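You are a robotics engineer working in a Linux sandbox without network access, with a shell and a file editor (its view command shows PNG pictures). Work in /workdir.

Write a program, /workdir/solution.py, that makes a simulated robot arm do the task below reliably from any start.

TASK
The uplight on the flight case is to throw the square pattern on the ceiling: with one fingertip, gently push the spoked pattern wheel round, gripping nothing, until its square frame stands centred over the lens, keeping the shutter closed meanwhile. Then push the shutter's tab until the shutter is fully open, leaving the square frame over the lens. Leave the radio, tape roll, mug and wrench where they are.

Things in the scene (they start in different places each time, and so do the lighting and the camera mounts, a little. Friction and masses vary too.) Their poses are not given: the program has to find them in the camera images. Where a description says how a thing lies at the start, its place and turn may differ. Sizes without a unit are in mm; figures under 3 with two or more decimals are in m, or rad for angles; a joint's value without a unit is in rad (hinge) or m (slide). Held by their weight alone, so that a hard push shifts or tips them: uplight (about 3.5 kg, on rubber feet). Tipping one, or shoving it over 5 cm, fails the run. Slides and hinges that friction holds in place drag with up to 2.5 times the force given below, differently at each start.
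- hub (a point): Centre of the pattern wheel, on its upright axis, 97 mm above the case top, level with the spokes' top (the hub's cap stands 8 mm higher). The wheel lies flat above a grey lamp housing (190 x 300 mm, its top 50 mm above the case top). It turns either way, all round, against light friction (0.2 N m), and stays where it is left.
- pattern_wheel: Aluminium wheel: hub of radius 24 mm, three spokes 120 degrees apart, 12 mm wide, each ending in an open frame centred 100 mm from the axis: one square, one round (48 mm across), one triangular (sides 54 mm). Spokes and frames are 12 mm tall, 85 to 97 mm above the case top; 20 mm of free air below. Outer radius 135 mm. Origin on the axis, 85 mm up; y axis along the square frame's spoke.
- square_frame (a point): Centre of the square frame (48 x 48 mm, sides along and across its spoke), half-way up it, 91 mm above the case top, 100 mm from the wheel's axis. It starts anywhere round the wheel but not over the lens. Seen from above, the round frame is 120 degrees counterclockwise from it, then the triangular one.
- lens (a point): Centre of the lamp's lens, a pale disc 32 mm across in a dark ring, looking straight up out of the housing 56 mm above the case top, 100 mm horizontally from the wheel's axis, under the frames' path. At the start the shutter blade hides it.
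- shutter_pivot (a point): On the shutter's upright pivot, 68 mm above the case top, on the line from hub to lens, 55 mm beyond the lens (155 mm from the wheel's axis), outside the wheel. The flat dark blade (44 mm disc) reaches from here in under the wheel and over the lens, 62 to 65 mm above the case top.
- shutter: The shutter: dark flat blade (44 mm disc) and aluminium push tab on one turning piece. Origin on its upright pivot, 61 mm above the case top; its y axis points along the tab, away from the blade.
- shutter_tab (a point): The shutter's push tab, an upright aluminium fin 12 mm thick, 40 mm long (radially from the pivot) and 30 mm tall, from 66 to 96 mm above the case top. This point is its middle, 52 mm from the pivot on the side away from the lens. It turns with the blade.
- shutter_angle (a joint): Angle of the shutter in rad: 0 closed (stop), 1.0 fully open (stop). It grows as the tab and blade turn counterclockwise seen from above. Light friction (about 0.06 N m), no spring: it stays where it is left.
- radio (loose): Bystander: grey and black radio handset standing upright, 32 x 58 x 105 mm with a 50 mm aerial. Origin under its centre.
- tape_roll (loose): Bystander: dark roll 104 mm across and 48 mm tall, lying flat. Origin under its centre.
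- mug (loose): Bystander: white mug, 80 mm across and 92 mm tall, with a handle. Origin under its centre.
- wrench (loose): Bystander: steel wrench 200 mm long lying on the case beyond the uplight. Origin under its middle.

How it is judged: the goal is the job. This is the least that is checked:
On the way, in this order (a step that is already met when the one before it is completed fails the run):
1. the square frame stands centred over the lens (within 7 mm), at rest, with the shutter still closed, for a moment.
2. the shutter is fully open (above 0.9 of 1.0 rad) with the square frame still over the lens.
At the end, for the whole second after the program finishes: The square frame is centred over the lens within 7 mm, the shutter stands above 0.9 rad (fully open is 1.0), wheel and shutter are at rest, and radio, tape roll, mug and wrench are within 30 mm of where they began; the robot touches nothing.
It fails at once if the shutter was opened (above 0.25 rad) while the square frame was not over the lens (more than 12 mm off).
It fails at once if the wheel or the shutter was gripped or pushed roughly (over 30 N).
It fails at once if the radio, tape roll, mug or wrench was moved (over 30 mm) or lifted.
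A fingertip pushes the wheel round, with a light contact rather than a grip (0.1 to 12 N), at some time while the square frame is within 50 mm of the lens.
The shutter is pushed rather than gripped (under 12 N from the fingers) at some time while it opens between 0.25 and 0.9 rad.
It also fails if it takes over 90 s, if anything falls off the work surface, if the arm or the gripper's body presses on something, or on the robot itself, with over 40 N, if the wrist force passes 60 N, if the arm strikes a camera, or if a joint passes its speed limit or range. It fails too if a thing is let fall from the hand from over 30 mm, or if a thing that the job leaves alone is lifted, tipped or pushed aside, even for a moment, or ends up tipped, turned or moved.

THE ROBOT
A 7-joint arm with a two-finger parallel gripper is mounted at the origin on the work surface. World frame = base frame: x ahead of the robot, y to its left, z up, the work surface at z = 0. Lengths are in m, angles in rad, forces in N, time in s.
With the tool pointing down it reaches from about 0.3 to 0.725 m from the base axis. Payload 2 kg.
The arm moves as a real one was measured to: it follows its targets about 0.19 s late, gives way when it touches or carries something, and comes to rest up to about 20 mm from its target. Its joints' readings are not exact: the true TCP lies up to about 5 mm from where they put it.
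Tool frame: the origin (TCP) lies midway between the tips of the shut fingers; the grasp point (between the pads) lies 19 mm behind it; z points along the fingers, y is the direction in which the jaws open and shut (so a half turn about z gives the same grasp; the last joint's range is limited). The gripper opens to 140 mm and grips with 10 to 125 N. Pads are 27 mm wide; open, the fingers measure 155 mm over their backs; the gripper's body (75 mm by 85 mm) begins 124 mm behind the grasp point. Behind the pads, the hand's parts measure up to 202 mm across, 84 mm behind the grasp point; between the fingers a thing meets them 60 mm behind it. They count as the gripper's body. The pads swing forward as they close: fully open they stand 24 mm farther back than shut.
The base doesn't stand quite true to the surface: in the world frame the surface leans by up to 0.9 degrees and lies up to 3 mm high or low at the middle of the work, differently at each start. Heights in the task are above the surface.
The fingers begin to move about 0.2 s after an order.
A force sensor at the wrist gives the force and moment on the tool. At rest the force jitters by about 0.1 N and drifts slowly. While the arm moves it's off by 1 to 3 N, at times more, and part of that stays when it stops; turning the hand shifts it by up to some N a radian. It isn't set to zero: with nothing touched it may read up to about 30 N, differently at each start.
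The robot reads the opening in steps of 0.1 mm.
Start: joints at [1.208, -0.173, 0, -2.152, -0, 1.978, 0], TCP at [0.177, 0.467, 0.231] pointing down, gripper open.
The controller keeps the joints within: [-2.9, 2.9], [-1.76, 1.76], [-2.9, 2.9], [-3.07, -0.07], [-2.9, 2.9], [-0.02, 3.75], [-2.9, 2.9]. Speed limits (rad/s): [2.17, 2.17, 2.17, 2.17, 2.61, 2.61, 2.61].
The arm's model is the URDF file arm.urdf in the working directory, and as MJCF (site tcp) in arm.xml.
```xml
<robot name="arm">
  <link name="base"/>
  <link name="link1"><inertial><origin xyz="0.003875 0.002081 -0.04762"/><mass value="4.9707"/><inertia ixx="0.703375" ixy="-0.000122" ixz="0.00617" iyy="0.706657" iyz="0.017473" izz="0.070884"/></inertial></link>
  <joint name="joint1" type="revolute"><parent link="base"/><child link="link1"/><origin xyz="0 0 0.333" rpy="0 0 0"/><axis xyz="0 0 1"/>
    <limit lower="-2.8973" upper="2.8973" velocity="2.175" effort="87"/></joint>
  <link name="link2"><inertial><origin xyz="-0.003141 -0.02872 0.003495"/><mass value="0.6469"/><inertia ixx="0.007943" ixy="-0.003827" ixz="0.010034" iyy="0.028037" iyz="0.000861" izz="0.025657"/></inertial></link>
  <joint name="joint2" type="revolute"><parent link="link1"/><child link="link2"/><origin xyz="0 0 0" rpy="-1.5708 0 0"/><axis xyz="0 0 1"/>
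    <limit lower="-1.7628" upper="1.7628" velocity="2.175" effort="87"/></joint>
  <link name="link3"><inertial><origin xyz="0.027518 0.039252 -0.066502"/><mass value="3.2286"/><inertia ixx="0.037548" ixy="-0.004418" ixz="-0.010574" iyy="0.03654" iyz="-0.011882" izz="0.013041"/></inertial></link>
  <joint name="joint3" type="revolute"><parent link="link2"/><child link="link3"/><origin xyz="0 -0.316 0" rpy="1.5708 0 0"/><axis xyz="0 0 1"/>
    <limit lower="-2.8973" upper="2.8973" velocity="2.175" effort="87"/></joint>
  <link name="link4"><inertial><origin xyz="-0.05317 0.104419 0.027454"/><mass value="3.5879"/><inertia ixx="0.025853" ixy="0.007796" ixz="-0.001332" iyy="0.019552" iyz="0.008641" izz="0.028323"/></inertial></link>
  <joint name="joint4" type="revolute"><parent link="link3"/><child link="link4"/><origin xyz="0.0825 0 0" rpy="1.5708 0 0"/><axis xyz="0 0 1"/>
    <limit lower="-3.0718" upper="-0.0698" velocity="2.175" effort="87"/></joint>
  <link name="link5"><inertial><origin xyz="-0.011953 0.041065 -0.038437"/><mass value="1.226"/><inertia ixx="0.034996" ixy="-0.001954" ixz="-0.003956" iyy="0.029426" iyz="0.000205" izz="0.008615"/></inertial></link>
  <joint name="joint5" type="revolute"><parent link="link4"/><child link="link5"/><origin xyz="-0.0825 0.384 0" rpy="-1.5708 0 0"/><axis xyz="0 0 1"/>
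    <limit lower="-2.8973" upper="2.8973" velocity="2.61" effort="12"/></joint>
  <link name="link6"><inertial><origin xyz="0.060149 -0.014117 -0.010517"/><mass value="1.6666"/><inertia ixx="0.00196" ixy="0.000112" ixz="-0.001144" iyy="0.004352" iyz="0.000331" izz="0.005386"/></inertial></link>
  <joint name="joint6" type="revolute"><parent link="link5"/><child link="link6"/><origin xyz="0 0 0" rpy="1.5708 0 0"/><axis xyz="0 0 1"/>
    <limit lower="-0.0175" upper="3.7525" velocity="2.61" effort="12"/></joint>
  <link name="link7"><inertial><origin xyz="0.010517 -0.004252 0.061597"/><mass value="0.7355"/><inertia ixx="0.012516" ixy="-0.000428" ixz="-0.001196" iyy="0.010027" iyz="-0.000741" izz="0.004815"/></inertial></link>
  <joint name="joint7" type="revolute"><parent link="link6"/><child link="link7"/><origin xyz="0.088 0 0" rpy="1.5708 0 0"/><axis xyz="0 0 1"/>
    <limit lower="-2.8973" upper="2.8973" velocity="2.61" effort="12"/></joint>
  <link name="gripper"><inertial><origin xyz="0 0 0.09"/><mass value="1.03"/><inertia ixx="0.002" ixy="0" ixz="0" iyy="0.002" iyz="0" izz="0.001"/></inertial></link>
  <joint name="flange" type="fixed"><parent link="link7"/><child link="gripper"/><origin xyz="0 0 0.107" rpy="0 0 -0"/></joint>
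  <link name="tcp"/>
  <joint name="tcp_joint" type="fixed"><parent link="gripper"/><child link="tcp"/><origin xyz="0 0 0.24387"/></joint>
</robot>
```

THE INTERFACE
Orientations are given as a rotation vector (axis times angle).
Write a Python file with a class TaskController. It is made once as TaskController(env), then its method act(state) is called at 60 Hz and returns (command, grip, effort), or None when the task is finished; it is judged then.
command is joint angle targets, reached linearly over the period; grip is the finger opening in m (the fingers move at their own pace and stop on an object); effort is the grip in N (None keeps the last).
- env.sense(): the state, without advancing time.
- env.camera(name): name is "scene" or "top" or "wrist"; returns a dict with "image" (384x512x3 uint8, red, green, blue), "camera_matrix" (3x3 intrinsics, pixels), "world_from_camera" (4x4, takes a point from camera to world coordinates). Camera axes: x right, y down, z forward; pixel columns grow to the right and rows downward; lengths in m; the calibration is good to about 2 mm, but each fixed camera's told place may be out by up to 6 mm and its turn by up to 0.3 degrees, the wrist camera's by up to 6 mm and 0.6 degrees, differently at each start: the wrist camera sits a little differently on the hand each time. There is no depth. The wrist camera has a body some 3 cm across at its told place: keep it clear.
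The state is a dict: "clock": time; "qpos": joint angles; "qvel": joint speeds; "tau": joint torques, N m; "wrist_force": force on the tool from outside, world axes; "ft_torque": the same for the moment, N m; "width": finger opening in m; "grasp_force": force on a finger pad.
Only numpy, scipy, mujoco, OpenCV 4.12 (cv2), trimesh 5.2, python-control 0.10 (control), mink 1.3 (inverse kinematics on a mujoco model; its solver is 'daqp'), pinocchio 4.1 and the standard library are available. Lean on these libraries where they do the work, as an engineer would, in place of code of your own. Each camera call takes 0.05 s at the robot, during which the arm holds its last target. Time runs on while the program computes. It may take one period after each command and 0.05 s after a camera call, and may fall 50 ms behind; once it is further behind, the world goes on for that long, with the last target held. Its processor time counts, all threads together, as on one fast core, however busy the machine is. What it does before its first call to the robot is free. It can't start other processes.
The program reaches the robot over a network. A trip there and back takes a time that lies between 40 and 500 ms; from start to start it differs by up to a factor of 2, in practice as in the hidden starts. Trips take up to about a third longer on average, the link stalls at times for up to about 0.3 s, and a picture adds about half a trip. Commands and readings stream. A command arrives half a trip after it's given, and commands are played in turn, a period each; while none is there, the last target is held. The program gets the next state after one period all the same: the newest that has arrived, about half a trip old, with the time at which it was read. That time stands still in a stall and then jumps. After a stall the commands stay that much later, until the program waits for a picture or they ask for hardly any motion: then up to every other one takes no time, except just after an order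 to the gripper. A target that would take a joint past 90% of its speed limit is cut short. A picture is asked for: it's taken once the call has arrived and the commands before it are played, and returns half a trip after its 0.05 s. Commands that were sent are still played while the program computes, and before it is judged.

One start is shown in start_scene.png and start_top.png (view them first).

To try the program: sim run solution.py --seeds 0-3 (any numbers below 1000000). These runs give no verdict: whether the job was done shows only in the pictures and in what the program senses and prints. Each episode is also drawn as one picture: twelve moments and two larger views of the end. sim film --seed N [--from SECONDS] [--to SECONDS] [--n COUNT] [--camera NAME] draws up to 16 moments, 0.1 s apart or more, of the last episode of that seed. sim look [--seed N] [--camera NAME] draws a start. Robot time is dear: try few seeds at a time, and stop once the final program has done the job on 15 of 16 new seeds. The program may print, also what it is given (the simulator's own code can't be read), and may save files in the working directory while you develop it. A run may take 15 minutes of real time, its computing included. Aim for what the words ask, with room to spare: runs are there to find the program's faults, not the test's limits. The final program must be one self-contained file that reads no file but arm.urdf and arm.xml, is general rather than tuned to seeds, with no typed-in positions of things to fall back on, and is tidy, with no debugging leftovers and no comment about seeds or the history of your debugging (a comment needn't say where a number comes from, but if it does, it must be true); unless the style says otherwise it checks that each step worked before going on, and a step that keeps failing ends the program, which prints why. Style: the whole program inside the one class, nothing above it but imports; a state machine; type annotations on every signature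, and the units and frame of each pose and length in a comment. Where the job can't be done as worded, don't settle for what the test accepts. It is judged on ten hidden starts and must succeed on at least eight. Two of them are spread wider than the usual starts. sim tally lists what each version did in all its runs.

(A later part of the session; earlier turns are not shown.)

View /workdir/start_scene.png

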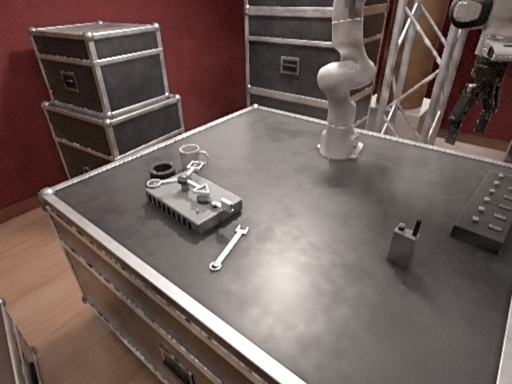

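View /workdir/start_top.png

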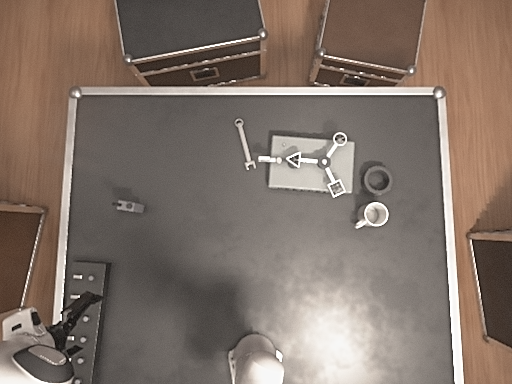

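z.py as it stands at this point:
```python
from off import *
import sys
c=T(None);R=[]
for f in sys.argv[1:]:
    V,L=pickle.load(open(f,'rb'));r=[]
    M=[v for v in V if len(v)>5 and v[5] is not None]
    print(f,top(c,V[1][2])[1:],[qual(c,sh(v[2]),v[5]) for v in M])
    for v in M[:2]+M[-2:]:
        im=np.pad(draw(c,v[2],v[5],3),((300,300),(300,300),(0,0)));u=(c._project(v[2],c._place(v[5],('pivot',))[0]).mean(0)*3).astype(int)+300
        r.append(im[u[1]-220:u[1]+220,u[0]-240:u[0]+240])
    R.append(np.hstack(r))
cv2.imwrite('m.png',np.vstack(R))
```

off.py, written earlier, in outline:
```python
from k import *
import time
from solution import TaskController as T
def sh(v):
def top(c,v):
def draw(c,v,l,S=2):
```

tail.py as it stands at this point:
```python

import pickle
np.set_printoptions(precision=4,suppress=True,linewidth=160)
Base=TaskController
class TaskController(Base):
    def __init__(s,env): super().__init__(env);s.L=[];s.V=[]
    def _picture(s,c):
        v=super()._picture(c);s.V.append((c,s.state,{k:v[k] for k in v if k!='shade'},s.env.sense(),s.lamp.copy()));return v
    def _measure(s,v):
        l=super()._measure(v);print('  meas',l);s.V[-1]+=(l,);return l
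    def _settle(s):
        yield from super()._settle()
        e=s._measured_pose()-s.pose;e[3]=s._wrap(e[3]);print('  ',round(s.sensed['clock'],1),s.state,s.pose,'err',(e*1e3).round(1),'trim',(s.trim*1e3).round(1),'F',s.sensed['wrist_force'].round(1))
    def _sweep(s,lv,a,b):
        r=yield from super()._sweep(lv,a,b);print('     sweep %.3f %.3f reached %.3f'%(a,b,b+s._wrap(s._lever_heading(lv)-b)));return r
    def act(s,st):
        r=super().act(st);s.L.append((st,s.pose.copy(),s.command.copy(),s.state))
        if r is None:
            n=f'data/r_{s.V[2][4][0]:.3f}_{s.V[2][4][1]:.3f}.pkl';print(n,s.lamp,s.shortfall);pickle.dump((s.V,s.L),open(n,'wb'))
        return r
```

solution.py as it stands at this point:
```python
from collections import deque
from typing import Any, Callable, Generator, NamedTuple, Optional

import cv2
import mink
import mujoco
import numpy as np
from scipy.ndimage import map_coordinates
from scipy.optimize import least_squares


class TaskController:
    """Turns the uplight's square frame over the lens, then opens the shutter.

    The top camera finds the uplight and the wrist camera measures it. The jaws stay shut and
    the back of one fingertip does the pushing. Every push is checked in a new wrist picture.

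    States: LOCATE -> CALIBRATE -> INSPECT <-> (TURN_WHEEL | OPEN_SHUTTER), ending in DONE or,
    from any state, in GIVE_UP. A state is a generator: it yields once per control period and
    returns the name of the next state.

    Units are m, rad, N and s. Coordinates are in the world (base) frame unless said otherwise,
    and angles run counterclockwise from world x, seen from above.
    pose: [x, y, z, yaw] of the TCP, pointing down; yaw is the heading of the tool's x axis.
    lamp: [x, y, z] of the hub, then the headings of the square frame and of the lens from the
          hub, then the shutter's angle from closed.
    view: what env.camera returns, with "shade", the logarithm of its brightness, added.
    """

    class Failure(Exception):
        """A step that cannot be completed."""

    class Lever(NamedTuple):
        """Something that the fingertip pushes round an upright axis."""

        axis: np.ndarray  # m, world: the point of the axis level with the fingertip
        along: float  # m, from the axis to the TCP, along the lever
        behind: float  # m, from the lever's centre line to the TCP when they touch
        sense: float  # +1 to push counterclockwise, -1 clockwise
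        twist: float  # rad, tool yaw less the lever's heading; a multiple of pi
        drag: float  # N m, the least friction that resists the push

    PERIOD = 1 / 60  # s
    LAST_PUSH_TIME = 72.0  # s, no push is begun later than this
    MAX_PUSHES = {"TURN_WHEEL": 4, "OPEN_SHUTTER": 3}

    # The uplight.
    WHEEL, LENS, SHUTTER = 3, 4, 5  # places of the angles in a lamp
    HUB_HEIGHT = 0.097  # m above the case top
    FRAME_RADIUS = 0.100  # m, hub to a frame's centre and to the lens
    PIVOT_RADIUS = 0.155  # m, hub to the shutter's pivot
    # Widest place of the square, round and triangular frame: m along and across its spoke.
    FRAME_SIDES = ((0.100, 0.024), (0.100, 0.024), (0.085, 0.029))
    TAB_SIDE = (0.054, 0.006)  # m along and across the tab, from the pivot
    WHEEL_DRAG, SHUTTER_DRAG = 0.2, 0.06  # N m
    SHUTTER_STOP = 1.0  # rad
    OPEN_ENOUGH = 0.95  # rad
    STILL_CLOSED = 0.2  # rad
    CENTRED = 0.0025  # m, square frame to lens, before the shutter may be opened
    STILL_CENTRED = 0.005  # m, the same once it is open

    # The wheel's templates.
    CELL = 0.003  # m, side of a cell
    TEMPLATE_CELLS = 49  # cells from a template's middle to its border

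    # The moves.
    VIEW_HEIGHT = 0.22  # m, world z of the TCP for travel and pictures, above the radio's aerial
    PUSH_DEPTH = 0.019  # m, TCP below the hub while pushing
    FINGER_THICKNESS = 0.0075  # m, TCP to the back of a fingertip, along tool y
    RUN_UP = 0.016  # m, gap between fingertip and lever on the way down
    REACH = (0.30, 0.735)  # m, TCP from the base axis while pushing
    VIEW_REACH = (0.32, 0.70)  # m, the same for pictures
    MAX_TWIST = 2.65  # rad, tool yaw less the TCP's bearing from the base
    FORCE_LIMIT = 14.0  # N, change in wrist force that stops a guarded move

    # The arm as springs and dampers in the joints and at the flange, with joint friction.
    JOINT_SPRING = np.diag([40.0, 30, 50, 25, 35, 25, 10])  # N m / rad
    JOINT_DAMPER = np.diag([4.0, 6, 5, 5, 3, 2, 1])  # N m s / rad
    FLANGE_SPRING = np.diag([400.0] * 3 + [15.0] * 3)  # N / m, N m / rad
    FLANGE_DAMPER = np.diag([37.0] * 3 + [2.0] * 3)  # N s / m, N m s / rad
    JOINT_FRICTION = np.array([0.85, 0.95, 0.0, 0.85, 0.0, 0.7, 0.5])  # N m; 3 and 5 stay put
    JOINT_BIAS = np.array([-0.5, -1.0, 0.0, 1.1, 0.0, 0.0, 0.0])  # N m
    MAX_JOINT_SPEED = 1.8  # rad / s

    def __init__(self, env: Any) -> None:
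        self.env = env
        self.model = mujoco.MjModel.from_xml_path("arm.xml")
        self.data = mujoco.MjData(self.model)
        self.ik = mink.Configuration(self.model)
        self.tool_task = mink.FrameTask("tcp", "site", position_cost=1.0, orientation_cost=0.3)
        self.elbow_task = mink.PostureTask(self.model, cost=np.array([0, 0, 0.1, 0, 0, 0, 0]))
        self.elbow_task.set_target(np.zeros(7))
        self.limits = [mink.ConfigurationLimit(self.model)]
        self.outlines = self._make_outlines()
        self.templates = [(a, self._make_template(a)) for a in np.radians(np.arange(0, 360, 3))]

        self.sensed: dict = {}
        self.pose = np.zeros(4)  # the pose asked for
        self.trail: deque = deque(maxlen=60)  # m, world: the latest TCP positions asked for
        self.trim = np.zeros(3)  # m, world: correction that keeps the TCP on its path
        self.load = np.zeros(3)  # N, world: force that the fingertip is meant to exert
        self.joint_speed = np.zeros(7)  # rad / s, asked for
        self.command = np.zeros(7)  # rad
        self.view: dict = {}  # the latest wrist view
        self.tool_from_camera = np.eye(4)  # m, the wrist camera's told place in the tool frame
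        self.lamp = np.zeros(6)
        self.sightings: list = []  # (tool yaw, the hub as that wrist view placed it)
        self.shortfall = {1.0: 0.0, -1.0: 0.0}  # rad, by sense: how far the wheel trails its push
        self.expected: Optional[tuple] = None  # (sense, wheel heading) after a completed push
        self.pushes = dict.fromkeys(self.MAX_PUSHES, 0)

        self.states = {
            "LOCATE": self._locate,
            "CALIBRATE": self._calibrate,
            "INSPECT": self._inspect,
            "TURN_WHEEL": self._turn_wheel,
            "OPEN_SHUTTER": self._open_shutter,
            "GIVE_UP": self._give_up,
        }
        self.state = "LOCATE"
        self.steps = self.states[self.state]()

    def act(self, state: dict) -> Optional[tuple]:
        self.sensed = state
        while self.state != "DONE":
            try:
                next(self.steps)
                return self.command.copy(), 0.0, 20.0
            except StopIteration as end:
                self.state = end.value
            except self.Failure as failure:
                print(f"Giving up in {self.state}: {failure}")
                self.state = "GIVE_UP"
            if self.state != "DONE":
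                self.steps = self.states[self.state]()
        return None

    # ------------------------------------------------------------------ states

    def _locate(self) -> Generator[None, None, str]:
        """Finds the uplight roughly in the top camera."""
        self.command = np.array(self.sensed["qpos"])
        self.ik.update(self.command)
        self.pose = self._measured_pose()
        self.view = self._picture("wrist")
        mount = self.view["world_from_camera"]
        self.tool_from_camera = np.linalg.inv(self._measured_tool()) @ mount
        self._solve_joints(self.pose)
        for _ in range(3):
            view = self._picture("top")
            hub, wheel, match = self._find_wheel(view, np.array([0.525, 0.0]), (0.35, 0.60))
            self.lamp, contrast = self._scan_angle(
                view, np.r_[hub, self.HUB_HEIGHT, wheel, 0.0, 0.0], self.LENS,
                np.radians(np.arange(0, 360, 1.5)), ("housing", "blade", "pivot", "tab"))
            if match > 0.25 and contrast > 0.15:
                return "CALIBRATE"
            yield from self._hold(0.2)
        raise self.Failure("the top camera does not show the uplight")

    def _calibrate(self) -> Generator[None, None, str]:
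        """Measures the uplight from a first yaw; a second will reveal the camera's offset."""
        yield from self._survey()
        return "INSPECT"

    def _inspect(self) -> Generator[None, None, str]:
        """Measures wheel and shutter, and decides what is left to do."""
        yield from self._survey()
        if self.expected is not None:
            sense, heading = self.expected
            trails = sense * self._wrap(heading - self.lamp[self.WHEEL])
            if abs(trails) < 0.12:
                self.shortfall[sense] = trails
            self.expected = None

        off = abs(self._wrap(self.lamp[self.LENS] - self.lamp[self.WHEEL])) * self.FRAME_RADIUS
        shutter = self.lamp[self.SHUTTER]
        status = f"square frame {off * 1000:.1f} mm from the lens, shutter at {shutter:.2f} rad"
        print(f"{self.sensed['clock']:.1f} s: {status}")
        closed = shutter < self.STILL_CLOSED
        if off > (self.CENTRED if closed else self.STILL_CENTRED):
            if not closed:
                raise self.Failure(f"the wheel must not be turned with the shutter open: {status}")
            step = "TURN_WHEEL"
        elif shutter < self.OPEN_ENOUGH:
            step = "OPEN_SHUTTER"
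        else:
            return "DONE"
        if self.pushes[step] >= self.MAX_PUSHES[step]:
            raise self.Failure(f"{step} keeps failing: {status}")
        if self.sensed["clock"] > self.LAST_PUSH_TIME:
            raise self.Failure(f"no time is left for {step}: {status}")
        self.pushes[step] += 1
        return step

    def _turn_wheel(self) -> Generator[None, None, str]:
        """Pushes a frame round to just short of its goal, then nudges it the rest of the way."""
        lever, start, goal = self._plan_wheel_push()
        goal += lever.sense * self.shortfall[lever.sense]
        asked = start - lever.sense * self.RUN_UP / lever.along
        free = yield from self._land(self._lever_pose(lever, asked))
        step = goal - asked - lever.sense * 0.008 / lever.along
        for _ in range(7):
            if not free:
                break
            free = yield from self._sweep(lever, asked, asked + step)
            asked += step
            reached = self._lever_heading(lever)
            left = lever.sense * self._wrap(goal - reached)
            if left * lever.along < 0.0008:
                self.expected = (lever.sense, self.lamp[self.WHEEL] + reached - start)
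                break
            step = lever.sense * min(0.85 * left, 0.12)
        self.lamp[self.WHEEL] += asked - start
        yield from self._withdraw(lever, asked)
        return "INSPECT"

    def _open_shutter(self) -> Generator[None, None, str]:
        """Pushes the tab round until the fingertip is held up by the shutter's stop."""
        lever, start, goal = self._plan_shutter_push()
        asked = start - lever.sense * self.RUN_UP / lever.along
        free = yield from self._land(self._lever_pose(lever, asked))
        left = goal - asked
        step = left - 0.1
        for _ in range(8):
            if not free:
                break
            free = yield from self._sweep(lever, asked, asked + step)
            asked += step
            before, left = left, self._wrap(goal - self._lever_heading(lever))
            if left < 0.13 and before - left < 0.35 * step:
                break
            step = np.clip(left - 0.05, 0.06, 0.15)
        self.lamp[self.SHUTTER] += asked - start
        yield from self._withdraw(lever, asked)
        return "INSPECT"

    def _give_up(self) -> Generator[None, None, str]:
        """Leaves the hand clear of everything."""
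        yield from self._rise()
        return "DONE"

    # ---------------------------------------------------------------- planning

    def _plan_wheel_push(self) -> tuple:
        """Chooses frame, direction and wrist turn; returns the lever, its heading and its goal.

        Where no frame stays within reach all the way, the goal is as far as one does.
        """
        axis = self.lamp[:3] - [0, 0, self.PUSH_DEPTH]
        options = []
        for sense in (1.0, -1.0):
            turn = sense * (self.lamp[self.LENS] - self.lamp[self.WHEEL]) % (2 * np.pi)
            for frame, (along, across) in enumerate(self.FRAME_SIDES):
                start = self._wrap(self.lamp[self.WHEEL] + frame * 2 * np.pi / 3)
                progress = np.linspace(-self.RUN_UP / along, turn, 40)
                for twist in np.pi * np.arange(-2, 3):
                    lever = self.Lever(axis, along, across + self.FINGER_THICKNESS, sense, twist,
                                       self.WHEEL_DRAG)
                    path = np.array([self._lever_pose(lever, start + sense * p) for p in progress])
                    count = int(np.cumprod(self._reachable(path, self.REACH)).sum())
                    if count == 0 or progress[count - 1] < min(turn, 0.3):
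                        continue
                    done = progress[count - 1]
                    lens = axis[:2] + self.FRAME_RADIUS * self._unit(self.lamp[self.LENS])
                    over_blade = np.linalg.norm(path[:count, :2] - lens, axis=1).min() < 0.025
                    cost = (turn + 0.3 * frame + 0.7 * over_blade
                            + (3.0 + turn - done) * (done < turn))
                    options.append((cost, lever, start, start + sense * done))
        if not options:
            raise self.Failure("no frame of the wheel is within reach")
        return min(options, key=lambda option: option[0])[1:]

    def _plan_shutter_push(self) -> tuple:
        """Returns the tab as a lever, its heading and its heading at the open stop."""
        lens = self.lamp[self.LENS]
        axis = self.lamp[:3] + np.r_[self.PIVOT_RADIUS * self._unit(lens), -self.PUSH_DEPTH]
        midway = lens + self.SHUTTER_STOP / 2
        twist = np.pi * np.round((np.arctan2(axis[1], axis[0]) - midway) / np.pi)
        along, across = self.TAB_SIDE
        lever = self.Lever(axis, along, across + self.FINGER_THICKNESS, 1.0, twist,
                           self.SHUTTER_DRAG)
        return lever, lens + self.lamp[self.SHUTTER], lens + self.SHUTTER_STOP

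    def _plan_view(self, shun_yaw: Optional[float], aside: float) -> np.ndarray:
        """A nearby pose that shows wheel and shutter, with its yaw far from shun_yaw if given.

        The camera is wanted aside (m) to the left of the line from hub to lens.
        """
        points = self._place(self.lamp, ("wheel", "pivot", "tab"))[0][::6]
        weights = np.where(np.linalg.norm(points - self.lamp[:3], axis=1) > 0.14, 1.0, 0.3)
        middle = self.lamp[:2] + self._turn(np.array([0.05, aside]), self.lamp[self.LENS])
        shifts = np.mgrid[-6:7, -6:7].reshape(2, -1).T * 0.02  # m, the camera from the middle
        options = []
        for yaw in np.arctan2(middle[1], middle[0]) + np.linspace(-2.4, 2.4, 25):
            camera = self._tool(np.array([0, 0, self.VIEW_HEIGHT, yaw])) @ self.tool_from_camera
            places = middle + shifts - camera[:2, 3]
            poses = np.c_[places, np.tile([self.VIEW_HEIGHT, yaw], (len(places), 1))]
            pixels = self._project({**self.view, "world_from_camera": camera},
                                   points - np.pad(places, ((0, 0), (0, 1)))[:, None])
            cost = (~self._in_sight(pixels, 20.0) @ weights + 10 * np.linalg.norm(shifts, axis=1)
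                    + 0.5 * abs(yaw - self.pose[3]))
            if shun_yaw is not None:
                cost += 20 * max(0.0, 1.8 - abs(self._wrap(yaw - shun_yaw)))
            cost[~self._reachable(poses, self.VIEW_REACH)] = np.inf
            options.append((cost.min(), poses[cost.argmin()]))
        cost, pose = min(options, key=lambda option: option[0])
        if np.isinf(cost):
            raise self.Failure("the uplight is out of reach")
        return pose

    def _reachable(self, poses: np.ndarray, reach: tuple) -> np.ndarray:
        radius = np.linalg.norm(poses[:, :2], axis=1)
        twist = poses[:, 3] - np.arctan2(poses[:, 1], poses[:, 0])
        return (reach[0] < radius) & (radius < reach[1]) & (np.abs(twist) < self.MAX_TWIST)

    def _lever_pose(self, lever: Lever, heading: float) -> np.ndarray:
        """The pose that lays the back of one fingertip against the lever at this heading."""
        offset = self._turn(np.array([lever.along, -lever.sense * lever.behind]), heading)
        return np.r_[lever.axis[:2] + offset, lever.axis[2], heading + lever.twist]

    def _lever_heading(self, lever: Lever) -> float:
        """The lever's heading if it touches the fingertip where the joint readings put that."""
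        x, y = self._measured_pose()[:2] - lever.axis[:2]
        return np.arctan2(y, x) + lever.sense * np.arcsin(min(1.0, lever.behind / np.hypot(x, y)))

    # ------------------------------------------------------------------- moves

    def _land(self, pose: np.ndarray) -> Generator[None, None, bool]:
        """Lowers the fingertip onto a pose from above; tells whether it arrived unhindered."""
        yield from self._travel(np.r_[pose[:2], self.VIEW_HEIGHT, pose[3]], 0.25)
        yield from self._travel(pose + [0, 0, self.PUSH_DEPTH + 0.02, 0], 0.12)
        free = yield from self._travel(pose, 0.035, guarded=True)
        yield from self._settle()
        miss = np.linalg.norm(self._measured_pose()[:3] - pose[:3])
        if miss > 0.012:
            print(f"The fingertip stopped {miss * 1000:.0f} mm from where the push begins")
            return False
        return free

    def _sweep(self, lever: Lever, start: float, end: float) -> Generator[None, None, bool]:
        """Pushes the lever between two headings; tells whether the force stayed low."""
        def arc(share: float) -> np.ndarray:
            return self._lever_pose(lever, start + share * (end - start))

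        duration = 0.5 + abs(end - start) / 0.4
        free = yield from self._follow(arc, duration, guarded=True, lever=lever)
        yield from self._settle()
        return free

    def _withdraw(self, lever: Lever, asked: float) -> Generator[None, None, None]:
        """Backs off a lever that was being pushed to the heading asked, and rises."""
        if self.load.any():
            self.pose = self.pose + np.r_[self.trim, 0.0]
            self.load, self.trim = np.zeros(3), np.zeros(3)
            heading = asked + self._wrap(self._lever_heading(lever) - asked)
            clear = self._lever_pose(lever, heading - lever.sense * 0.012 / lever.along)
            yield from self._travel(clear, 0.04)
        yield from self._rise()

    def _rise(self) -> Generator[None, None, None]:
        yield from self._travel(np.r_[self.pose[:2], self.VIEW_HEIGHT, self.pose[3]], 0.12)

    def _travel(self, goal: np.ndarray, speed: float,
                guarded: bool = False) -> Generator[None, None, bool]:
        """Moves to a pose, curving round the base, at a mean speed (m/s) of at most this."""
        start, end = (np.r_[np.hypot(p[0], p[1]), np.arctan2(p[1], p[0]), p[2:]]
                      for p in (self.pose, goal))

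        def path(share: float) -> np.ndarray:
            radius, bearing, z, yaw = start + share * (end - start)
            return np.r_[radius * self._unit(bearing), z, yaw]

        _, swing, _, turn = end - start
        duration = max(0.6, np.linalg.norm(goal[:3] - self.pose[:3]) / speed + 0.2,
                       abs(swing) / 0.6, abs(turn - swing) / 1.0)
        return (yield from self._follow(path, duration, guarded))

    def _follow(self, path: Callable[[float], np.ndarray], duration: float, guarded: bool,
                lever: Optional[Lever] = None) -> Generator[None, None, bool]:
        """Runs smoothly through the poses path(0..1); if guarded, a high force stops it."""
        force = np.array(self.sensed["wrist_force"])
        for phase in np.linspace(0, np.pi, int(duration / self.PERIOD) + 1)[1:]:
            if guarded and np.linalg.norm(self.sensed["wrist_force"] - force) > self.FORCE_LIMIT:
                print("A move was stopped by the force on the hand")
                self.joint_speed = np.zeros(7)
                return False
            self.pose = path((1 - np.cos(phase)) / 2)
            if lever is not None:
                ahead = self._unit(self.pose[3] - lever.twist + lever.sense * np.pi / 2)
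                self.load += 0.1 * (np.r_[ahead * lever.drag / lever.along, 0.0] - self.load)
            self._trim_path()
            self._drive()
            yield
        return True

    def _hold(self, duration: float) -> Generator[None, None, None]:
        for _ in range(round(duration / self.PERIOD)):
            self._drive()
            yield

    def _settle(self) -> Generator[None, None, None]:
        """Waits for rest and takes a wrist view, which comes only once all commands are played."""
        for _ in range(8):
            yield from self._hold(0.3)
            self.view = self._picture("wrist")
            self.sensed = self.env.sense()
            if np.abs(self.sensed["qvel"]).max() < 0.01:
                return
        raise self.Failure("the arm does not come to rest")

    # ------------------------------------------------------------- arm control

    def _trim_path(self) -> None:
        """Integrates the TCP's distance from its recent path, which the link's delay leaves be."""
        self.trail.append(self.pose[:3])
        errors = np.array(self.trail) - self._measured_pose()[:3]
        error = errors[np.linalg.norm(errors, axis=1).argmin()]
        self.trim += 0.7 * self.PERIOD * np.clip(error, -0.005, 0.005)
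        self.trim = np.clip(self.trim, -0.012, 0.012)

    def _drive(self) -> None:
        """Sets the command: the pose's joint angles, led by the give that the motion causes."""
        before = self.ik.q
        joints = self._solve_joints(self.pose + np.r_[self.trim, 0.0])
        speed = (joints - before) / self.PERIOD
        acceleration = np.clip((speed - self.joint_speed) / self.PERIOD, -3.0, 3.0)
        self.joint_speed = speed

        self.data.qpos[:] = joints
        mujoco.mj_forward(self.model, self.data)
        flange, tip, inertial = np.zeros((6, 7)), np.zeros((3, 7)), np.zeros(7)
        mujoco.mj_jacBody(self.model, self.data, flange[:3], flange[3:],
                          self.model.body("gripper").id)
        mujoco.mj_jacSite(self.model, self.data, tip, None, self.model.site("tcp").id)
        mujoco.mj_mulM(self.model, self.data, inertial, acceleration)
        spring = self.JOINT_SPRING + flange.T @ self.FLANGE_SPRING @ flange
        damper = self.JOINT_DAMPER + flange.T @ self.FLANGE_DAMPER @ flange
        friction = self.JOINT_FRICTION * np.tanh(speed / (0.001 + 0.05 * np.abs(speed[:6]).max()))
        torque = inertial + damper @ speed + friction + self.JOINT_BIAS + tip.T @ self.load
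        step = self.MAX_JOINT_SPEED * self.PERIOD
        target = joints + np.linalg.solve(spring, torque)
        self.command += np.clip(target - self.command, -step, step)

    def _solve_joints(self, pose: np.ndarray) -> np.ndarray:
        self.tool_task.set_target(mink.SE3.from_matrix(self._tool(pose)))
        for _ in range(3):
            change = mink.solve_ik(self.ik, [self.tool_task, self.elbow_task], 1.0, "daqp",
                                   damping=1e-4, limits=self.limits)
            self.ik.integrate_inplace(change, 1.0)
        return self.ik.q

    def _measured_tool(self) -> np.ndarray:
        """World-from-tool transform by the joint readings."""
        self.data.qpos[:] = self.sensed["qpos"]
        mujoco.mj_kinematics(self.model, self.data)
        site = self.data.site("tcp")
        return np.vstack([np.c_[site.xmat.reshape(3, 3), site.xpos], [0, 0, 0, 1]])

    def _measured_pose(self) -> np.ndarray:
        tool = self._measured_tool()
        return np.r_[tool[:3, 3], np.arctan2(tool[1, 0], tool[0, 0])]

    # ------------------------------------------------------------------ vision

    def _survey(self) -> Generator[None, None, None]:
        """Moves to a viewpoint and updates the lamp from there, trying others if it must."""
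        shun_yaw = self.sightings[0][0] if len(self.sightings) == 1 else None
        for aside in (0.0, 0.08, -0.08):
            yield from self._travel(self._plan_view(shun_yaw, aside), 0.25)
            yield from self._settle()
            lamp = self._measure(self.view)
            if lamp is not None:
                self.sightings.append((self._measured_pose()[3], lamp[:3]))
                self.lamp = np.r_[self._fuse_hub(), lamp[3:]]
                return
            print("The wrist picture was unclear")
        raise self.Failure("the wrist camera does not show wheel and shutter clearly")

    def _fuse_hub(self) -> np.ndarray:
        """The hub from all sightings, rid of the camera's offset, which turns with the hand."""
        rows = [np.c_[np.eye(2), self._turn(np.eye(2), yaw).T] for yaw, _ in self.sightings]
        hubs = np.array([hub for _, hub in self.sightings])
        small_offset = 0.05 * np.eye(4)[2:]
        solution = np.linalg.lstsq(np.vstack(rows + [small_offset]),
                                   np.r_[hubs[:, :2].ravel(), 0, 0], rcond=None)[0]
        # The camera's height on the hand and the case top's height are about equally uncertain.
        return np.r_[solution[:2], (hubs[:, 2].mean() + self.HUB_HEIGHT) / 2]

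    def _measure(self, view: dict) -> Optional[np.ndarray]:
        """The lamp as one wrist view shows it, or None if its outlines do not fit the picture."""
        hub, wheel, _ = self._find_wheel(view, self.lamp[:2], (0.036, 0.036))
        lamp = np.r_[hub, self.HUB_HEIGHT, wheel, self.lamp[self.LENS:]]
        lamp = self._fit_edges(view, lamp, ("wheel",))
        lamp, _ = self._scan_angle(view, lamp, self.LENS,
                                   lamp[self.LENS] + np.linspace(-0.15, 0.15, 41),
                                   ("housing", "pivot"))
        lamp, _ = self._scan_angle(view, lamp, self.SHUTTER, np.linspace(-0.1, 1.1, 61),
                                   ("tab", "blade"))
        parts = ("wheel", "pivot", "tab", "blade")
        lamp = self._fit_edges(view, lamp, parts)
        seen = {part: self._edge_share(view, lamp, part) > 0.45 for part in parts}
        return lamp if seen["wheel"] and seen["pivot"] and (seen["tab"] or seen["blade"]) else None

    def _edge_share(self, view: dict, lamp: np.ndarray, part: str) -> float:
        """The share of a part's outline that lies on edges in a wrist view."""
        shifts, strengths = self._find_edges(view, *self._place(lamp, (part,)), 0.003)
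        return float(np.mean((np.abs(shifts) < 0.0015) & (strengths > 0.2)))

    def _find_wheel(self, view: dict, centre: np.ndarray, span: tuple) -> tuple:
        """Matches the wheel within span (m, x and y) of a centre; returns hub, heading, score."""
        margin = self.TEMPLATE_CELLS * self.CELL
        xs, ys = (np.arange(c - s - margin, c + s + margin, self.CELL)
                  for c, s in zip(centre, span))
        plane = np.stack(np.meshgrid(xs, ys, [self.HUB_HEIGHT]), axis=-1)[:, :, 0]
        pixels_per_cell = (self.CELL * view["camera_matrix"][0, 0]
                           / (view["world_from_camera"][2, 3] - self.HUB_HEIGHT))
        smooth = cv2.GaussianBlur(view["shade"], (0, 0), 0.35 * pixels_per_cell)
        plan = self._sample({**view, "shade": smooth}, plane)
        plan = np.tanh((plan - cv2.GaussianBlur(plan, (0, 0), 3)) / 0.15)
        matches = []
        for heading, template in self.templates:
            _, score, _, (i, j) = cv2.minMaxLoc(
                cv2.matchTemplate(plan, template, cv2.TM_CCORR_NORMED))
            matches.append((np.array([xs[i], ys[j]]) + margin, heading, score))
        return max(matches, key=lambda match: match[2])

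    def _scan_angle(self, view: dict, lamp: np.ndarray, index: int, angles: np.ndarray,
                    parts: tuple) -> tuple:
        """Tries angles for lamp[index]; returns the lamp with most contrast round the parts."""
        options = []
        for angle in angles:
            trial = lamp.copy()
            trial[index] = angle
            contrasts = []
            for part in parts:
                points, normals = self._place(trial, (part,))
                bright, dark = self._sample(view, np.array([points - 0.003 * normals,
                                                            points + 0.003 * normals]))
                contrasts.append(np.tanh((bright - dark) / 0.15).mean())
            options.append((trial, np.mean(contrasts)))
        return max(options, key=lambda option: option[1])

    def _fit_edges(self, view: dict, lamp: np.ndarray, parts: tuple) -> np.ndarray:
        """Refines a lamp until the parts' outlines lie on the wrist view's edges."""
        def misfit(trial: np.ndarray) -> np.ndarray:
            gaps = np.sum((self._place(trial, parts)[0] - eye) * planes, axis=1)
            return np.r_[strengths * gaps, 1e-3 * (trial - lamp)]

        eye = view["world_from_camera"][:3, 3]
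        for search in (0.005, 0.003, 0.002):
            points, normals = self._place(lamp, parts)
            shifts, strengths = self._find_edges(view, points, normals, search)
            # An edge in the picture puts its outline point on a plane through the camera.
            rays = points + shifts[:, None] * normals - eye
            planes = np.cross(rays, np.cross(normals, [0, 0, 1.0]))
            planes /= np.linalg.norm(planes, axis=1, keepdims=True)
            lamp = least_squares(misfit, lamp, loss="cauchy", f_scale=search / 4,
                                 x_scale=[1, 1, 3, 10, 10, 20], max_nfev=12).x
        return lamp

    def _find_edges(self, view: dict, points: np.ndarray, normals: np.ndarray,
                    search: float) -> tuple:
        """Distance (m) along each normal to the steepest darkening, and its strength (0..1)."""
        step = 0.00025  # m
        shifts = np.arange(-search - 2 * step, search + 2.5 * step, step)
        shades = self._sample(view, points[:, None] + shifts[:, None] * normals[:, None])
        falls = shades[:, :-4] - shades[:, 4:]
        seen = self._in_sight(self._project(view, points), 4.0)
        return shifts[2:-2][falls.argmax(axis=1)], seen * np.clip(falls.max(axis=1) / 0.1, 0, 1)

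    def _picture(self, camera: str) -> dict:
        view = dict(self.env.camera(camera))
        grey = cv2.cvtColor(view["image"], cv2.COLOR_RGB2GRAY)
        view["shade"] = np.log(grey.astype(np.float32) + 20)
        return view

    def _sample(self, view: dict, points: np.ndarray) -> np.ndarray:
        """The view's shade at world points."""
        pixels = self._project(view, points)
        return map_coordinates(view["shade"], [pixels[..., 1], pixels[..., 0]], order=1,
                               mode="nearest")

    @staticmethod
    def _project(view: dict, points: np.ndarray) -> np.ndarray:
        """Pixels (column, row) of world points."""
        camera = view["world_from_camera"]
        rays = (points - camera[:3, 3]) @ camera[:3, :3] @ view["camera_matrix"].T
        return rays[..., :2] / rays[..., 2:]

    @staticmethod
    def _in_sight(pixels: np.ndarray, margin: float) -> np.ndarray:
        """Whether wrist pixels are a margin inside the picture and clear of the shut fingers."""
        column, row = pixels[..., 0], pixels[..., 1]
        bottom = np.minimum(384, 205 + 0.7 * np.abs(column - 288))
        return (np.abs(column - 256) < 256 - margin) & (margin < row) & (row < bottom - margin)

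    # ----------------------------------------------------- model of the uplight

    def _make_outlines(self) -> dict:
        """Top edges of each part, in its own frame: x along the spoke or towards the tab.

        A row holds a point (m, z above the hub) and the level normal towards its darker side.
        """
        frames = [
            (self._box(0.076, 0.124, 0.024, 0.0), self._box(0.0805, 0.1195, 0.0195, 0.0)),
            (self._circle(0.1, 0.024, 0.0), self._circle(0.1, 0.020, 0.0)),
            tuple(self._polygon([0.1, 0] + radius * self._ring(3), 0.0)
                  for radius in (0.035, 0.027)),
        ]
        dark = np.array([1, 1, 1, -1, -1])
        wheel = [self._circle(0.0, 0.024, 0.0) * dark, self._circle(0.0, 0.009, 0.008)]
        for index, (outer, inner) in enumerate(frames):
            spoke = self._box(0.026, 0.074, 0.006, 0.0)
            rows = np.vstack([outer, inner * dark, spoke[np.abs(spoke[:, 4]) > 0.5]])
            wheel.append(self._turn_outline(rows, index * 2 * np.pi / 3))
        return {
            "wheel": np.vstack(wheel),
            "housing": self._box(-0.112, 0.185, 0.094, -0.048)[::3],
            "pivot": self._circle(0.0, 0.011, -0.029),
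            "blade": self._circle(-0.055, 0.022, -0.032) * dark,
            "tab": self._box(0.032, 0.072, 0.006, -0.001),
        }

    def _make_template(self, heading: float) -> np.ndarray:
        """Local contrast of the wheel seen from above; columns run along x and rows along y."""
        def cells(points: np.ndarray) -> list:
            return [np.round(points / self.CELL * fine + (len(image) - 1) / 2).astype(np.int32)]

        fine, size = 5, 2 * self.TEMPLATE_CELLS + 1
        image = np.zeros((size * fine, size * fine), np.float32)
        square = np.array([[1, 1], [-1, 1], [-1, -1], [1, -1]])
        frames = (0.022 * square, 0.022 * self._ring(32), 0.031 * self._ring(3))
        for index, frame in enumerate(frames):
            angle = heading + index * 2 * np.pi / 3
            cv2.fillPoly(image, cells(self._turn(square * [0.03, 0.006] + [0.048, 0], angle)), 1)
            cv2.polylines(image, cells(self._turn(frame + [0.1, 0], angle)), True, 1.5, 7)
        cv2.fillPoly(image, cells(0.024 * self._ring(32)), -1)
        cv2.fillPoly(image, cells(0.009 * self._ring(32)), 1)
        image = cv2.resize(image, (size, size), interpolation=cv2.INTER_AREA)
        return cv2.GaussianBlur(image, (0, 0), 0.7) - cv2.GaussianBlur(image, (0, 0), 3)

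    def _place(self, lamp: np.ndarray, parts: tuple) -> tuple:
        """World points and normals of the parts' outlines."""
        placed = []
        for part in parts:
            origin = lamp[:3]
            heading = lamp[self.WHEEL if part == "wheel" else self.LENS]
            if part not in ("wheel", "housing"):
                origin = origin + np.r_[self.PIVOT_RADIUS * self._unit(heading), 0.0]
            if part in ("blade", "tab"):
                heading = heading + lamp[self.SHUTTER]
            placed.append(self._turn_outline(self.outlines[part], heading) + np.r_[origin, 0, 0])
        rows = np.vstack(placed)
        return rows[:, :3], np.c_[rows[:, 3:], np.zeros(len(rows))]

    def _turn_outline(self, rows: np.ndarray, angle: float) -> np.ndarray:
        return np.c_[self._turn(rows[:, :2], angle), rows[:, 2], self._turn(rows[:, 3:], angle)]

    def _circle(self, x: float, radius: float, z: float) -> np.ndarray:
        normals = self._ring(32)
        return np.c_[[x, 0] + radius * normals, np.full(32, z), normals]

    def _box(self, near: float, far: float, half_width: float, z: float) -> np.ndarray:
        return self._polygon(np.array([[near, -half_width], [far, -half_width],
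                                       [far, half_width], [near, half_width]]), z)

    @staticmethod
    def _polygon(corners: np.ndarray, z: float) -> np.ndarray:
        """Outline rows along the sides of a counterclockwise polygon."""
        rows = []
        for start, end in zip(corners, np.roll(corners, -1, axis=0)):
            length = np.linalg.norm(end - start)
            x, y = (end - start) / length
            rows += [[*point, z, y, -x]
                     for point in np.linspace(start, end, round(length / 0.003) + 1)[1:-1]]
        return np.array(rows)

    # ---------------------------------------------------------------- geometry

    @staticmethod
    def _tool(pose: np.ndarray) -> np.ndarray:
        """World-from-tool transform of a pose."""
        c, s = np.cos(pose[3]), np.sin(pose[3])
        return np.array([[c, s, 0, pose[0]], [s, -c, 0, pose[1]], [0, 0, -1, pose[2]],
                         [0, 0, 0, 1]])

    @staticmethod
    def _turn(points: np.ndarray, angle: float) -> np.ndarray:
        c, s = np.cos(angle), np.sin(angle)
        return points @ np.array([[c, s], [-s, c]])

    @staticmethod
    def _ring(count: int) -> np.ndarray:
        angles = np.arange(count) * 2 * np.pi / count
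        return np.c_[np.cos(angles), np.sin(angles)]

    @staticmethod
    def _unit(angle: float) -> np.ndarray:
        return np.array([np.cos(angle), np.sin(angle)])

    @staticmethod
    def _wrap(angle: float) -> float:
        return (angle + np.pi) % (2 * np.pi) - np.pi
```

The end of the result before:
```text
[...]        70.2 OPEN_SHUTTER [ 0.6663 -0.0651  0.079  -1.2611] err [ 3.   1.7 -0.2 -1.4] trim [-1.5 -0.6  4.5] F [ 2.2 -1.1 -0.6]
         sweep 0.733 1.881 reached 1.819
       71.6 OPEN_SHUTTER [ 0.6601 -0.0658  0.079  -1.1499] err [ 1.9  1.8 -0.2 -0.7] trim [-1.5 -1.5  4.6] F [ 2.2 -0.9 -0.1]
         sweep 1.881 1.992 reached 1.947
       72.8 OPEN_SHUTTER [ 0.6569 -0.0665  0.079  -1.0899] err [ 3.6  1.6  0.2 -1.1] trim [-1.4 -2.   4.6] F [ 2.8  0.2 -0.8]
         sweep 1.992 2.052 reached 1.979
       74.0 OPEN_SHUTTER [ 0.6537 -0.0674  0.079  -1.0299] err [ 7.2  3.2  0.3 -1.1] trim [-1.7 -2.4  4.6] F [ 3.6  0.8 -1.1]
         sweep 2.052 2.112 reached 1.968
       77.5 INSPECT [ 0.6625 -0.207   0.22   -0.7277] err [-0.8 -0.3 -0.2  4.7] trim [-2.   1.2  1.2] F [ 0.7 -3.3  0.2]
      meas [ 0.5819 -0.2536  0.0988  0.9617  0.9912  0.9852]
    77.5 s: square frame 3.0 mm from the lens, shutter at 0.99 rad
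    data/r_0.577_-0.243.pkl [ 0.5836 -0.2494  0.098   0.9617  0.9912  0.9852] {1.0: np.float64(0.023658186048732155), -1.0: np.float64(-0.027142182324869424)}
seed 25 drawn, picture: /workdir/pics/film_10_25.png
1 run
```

```bash
cd /workdir; python3 z.py data/r_0.577_-0.243.pkl data/r_0.487_0.084.pkl
cat > o4.py <<'E'
from off import *
import glob
c=T(None)
for f in sorted(glob.glob('data/r_*')):
    V,L=pickle.load(open(f,'rb'));M=[v for v in V if len(v)>5];print(f)
    for parts in (('wheel','pivot','tab'),('wheel','pivot','tab','blade'),('wheel','housing'),('wheel','pivot','housing'),('wheel','pivot','housing','tab','blade')):
        r=np.array([c._fit_edges(sh(v[2]),v[5],parts) for v in M]);print('  ',r[:,4],'%.4f'%r[:,4].std(),parts)
    o=c.outlines['housing'];S=np.array([c._find_edges(v[2],*c._place(v[5],('housing',)),.005)[0] for v in M])
    print([round(np.median(S[:,o[:,3:]@n>.9])*1e3,1) for n in ([1,0],[-1,0],[0,1],[0,-1])])
E
python3 o4.py
```

View /workdir/m.png

```text
data/r_0.577_-0.243.pkl (0.44, np.float32(0.71), np.float32(0.31)) [array([0.94, 0.81, 0.73]), array([0.9 , 0.91, 0.77]), array([0.86, 0.75, 0.8 ]), array([0.85, 0.78, 0.87]), array([0.85, 0.78, 0.77]), array([0.86, 0.59, 0.73]), array([0.85, 0.84, 0.7 ])]
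data/r_0.487_0.084.pkl (0.5, np.float32(0.82), np.float32(0.13)) [array([0.94, 0.59, 0.53]), array([0.9 , 0.59, 0.8 ]), array([0.84, 0.97, 0.93]), array([0.84, 0.97, 0.97]), array([0.84, 1.  , 0.93]), array([0.82, 1.  , 0.83])]
data/r_0.481_0.138.pkl
   [2.14   2.1426 2.1395 2.1488] 0.0037 ('wheel', 'pivot', 'tab')
   [2.1404 2.1394 2.1411 2.1468] 0.0029 ('wheel', 'pivot', 'tab', 'blade')
   [2.1398 2.1406 2.1395 2.1478] 0.0034 ('wheel', 'housing')
   [2.1397 2.141  2.1397 2.1477] 0.0033 ('wheel', 'pivot', 'housing')
   [2.1405 2.1393 2.1408 2.1465] 0.0028 ('wheel', 'pivot', 'housing', 'tab', 'blade')
[np.float64(-1.7), np.float64(2.5), np.float64(0.5), np.float64(0.3)]
data/r_0.487_0.084.pkl
   [1.6165 1.6151 1.6134 1.614  1.6142 1.6136] 0.0010 ('wheel', 'pivot', 'tab')
   [1.6207 1.6155 1.6146 1.6127 1.6155 1.6146] 0.0025 ('wheel', 'pivot', 'tab', 'blade')
   [1.6085 1.6108 1.6051 1.6052 1.6053 1.6063] 0.0021 ('wheel', 'housing')
   [1.616  1.6131 1.6119 1.6115 1.6112 1.611 ] 0.0017 ('wheel', 'pivot', 'housing')
   [1.6168 1.6147 1.613  1.6114 1.6142 1.6125] 0.0017 ('wheel', 'pivot', 'housing', 'tab', 'blade')
[np.float64(-2.5), np.float64(3.8), np.float64(-1.0), np.float64(1.8)]
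data/r_0.559_0.018.pkl
   [1.4198 1.4185 1.4206 1.4183] 0.0010 ('wheel', 'pivot', 'tab')
   [1.4196 1.4242 1.4193 1.4175] 0.0025 ('wheel', 'pivot', 'tab', 'blade')
   [1.4187 1.4207 1.4182 1.4159] 0.0017 ('wheel', 'housing')
   [1.4191 1.4183 1.4189 1.4162] 0.0011 ('wheel', 'pivot', 'housing')
   [1.419  1.4202 1.4185 1.4167] 0.0012 ('wheel', 'pivot', 'housing', 'tab', 'blade')
[np.float64(-2.0), np.float64(3.3), np.float64(0.1), np.float64(0.8)]
data/r_0.577_-0.243.pkl
   [0.989  0.9899 0.9907 0.989  0.991  0.9883 0.9863] 0.0015 ('wheel', 'pivot', 'tab')
   [0.9915 0.9916 0.9947 0.9887 0.9934 0.9811 0.9914] 0.0042 ('wheel', 'pivot', 'tab', 'blade')
   [0.9864 0.9852 0.9886 0.9938 0.9891 0.991  0.9929] 0.0030 ('wheel', 'housing')
   [0.9888 0.9858 0.9886 0.993  0.9902 0.9902 0.9923] 0.0022 ('wheel', 'pivot', 'housing')
   [0.992  0.9884 0.9928 0.9913 0.9924 0.9896 0.992 ] 0.0015 ('wheel', 'pivot', 'housing', 'tab', 'blade')
[np.float64(-3.2), np.float64(4.3), np.float64(1.0), np.float64(0.8)]
data/r_0.619_-0.060.pkl
   [1.4421 1.4418 1.44   1.4404] 0.0009 ('wheel', 'pivot', 'tab')
   [1.4413 1.4401 1.4404 1.4398] 0.0005 ('wheel', 'pivot', 'tab', 'blade')
   [1.4384 1.4376 1.4367 1.4361] 0.0009 ('wheel', 'housing')
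   [1.4405 1.4426 1.4392 1.4394] 0.0014 ('wheel', 'pivot', 'housing')
   [1.4406 1.442  1.4401 1.4388] 0.0011 ('wheel', 'pivot', 'housing', 'tab', 'blade')
[np.float64(-1.7), np.float64(2.1), np.float64(-0.2), np.float64(1.0)]
data/r_0.694_-0.123.pkl
   [2.1474 2.147  2.1467 2.1461] 0.0005 ('wheel', 'pivot', 'tab')
   [2.1475 2.1478 2.1476 2.146 ] 0.0007 ('wheel', 'pivot', 'tab', 'blade')
   [2.1438 2.1436 2.1429 2.1431] 0.0004 ('wheel', 'housing')
   [2.1468 2.1467 2.1458 2.1445] 0.0009 ('wheel', 'pivot', 'housing')
   [2.1479 2.1474 2.147  2.1443] 0.0014 ('wheel', 'pivot', 'housing', 'tab', 'blade')
[np.float64(-1.2), np.float64(1.8), np.float64(0.0), np.float64(0.8)]
```

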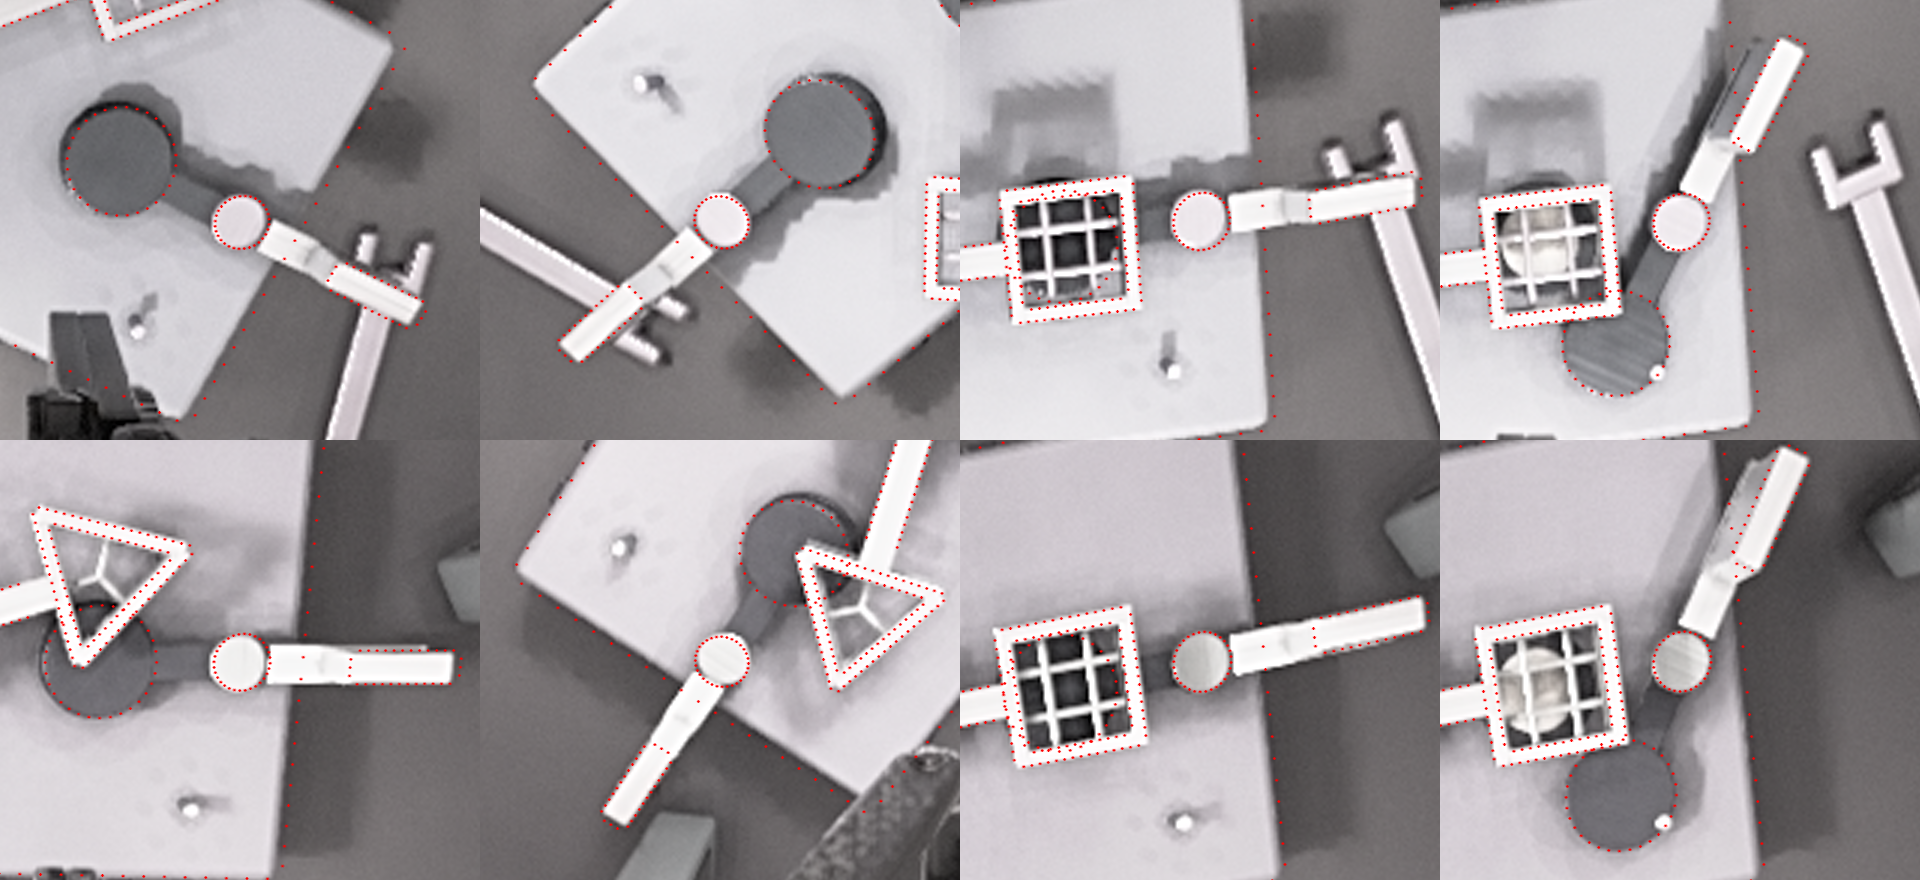

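```bash
cd /workdir; python3 - <<'E'
s=open('solution.py').read()
def rep(a,b):
    global s
    assert s.count(a)==1,a
    s=s.replace(a,b)
rep('''        parts = ("wheel", "pivot", "tab", "blade")
        lamp = self._fit_edges(view, lamp, parts)
        seen = {part: self._edge_share(view, lamp, part) > 0.45 for part in parts}
''','''        parts = ("wheel", "pivot", "tab")  # the blade is often half hidden by a frame
        lamp = self._fit_edges(view, lamp, parts)
        seen = {part: self._edge_share(view, lamp, part) > 0.4 for part in (*parts, "blade")}
''')
rep("self._box(-0.112, 0.185, 0.094, -0.048)","self._box(-0.115, 0.184, 0.095, -0.048)")
rep('''        self.shortfall = {1.0: 0.0, -1.0: 0.0}  # rad, by sense: how far the wheel trails its push
        self.expected: Optional[tuple] = None  # (sense, wheel heading) after a completed push
''','''        # After a completed push: the wheel's expected heading, and the fingertip's travel
        # (m, world x and y) per radian of it.
        self.expected: Optional[tuple] = None
''')
rep('''            sense, heading = self.expected
            trails = sense * self._wrap(heading - self.lamp[self.WHEEL])
            if abs(trails) < 0.12:
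                self.shortfall[sense] = trails
''','''            # A small miss shows where the hub really lies for the fingertip.
            heading, travel = self.expected
            miss = self._wrap(heading - self.lamp[self.WHEEL])
            if abs(miss) < 0.1:
                self.lamp[:2] += miss * travel
''')
rep('''        goal += lever.sense * self.shortfall[lever.sense]
''','')
rep('''(lever.sense, self.lamp[self.WHEEL] + reached - start)
''','''(self.lamp[self.WHEEL] + reached - start,
                                 lever.along * self._unit(reached + np.pi / 2))
''')
rep('''                self.sightings.append((self._measured_pose()[3], lamp[:3]))
                self.lamp = np.r_[self._fuse_hub(), lamp[3:]]
''','''                self.lamp[3:] = lamp[3:]
                if len(self.sightings) < 2:
                    self.sightings.append((self._measured_pose()[3], lamp[:3]))
                    self.lamp[:3] = self._fuse_hub()
''')
rep("The hub from all sightings","The hub from its sightings")
rep("CENTRED = 0.0025 ","CENTRED = 0.003 ")
rep("Integrates the TCP's distance from its recent path, which the link's delay leaves be.","Integrates the TCP's offset from its recent path; link delay does not affect that.")
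open('solution.py','w').write(s)
E
sed -i 's/,s.shortfall//' tail.py
sed 's/self.lamp\[:3\] = self._fuse_hub()/self.lamp[:3] = self._fuse_hub() + [0.005,0,0]/' solution.py | cat - tail.py > dbg.py; sim run dbg.py --seeds 28 | grep -v -e sweep -e trim; awk 'length>100' solution.py
```

```text
seed 28: ran (49.08 s, 1.07 s of it while the program computed)
  peaks (forces smoothed over 0.04 s; joint_speed as a share of its limit): {'wrist_N': 5.85, 'joint_speed': 0.61}
  printed:
      meas [0.5508 0.1083 0.0979 2.862  1.8332 0.0259]
      meas [0.5569 0.111  0.0986 2.8579 1.8284 0.0372]
    5.5 s: square frame 103.0 mm from the lens, shutter at 0.04 rad
      meas [0.5479 0.1118 0.0969 1.7533 1.8301 0.0241]
    20.6 s: square frame 7.7 mm from the lens, shutter at 0.02 rad
      meas [0.548  0.111  0.0969 1.8352 1.8304 0.0238]
    32.8 s: square frame 0.5 mm from the lens, shutter at 0.02 rad
      meas [0.5481 0.111  0.0969 1.8353 1.8286 1.0036]
    47.5 s: square frame 0.7 mm from the lens, shutter at 1.00 rad
    data/r_0.544_0.120.pkl [0.5512 0.1104 0.0976 1.8353 1.8286 1.0036]
seed 28 drawn, picture: /workdir/pics/film_11_28.png
1 run
```

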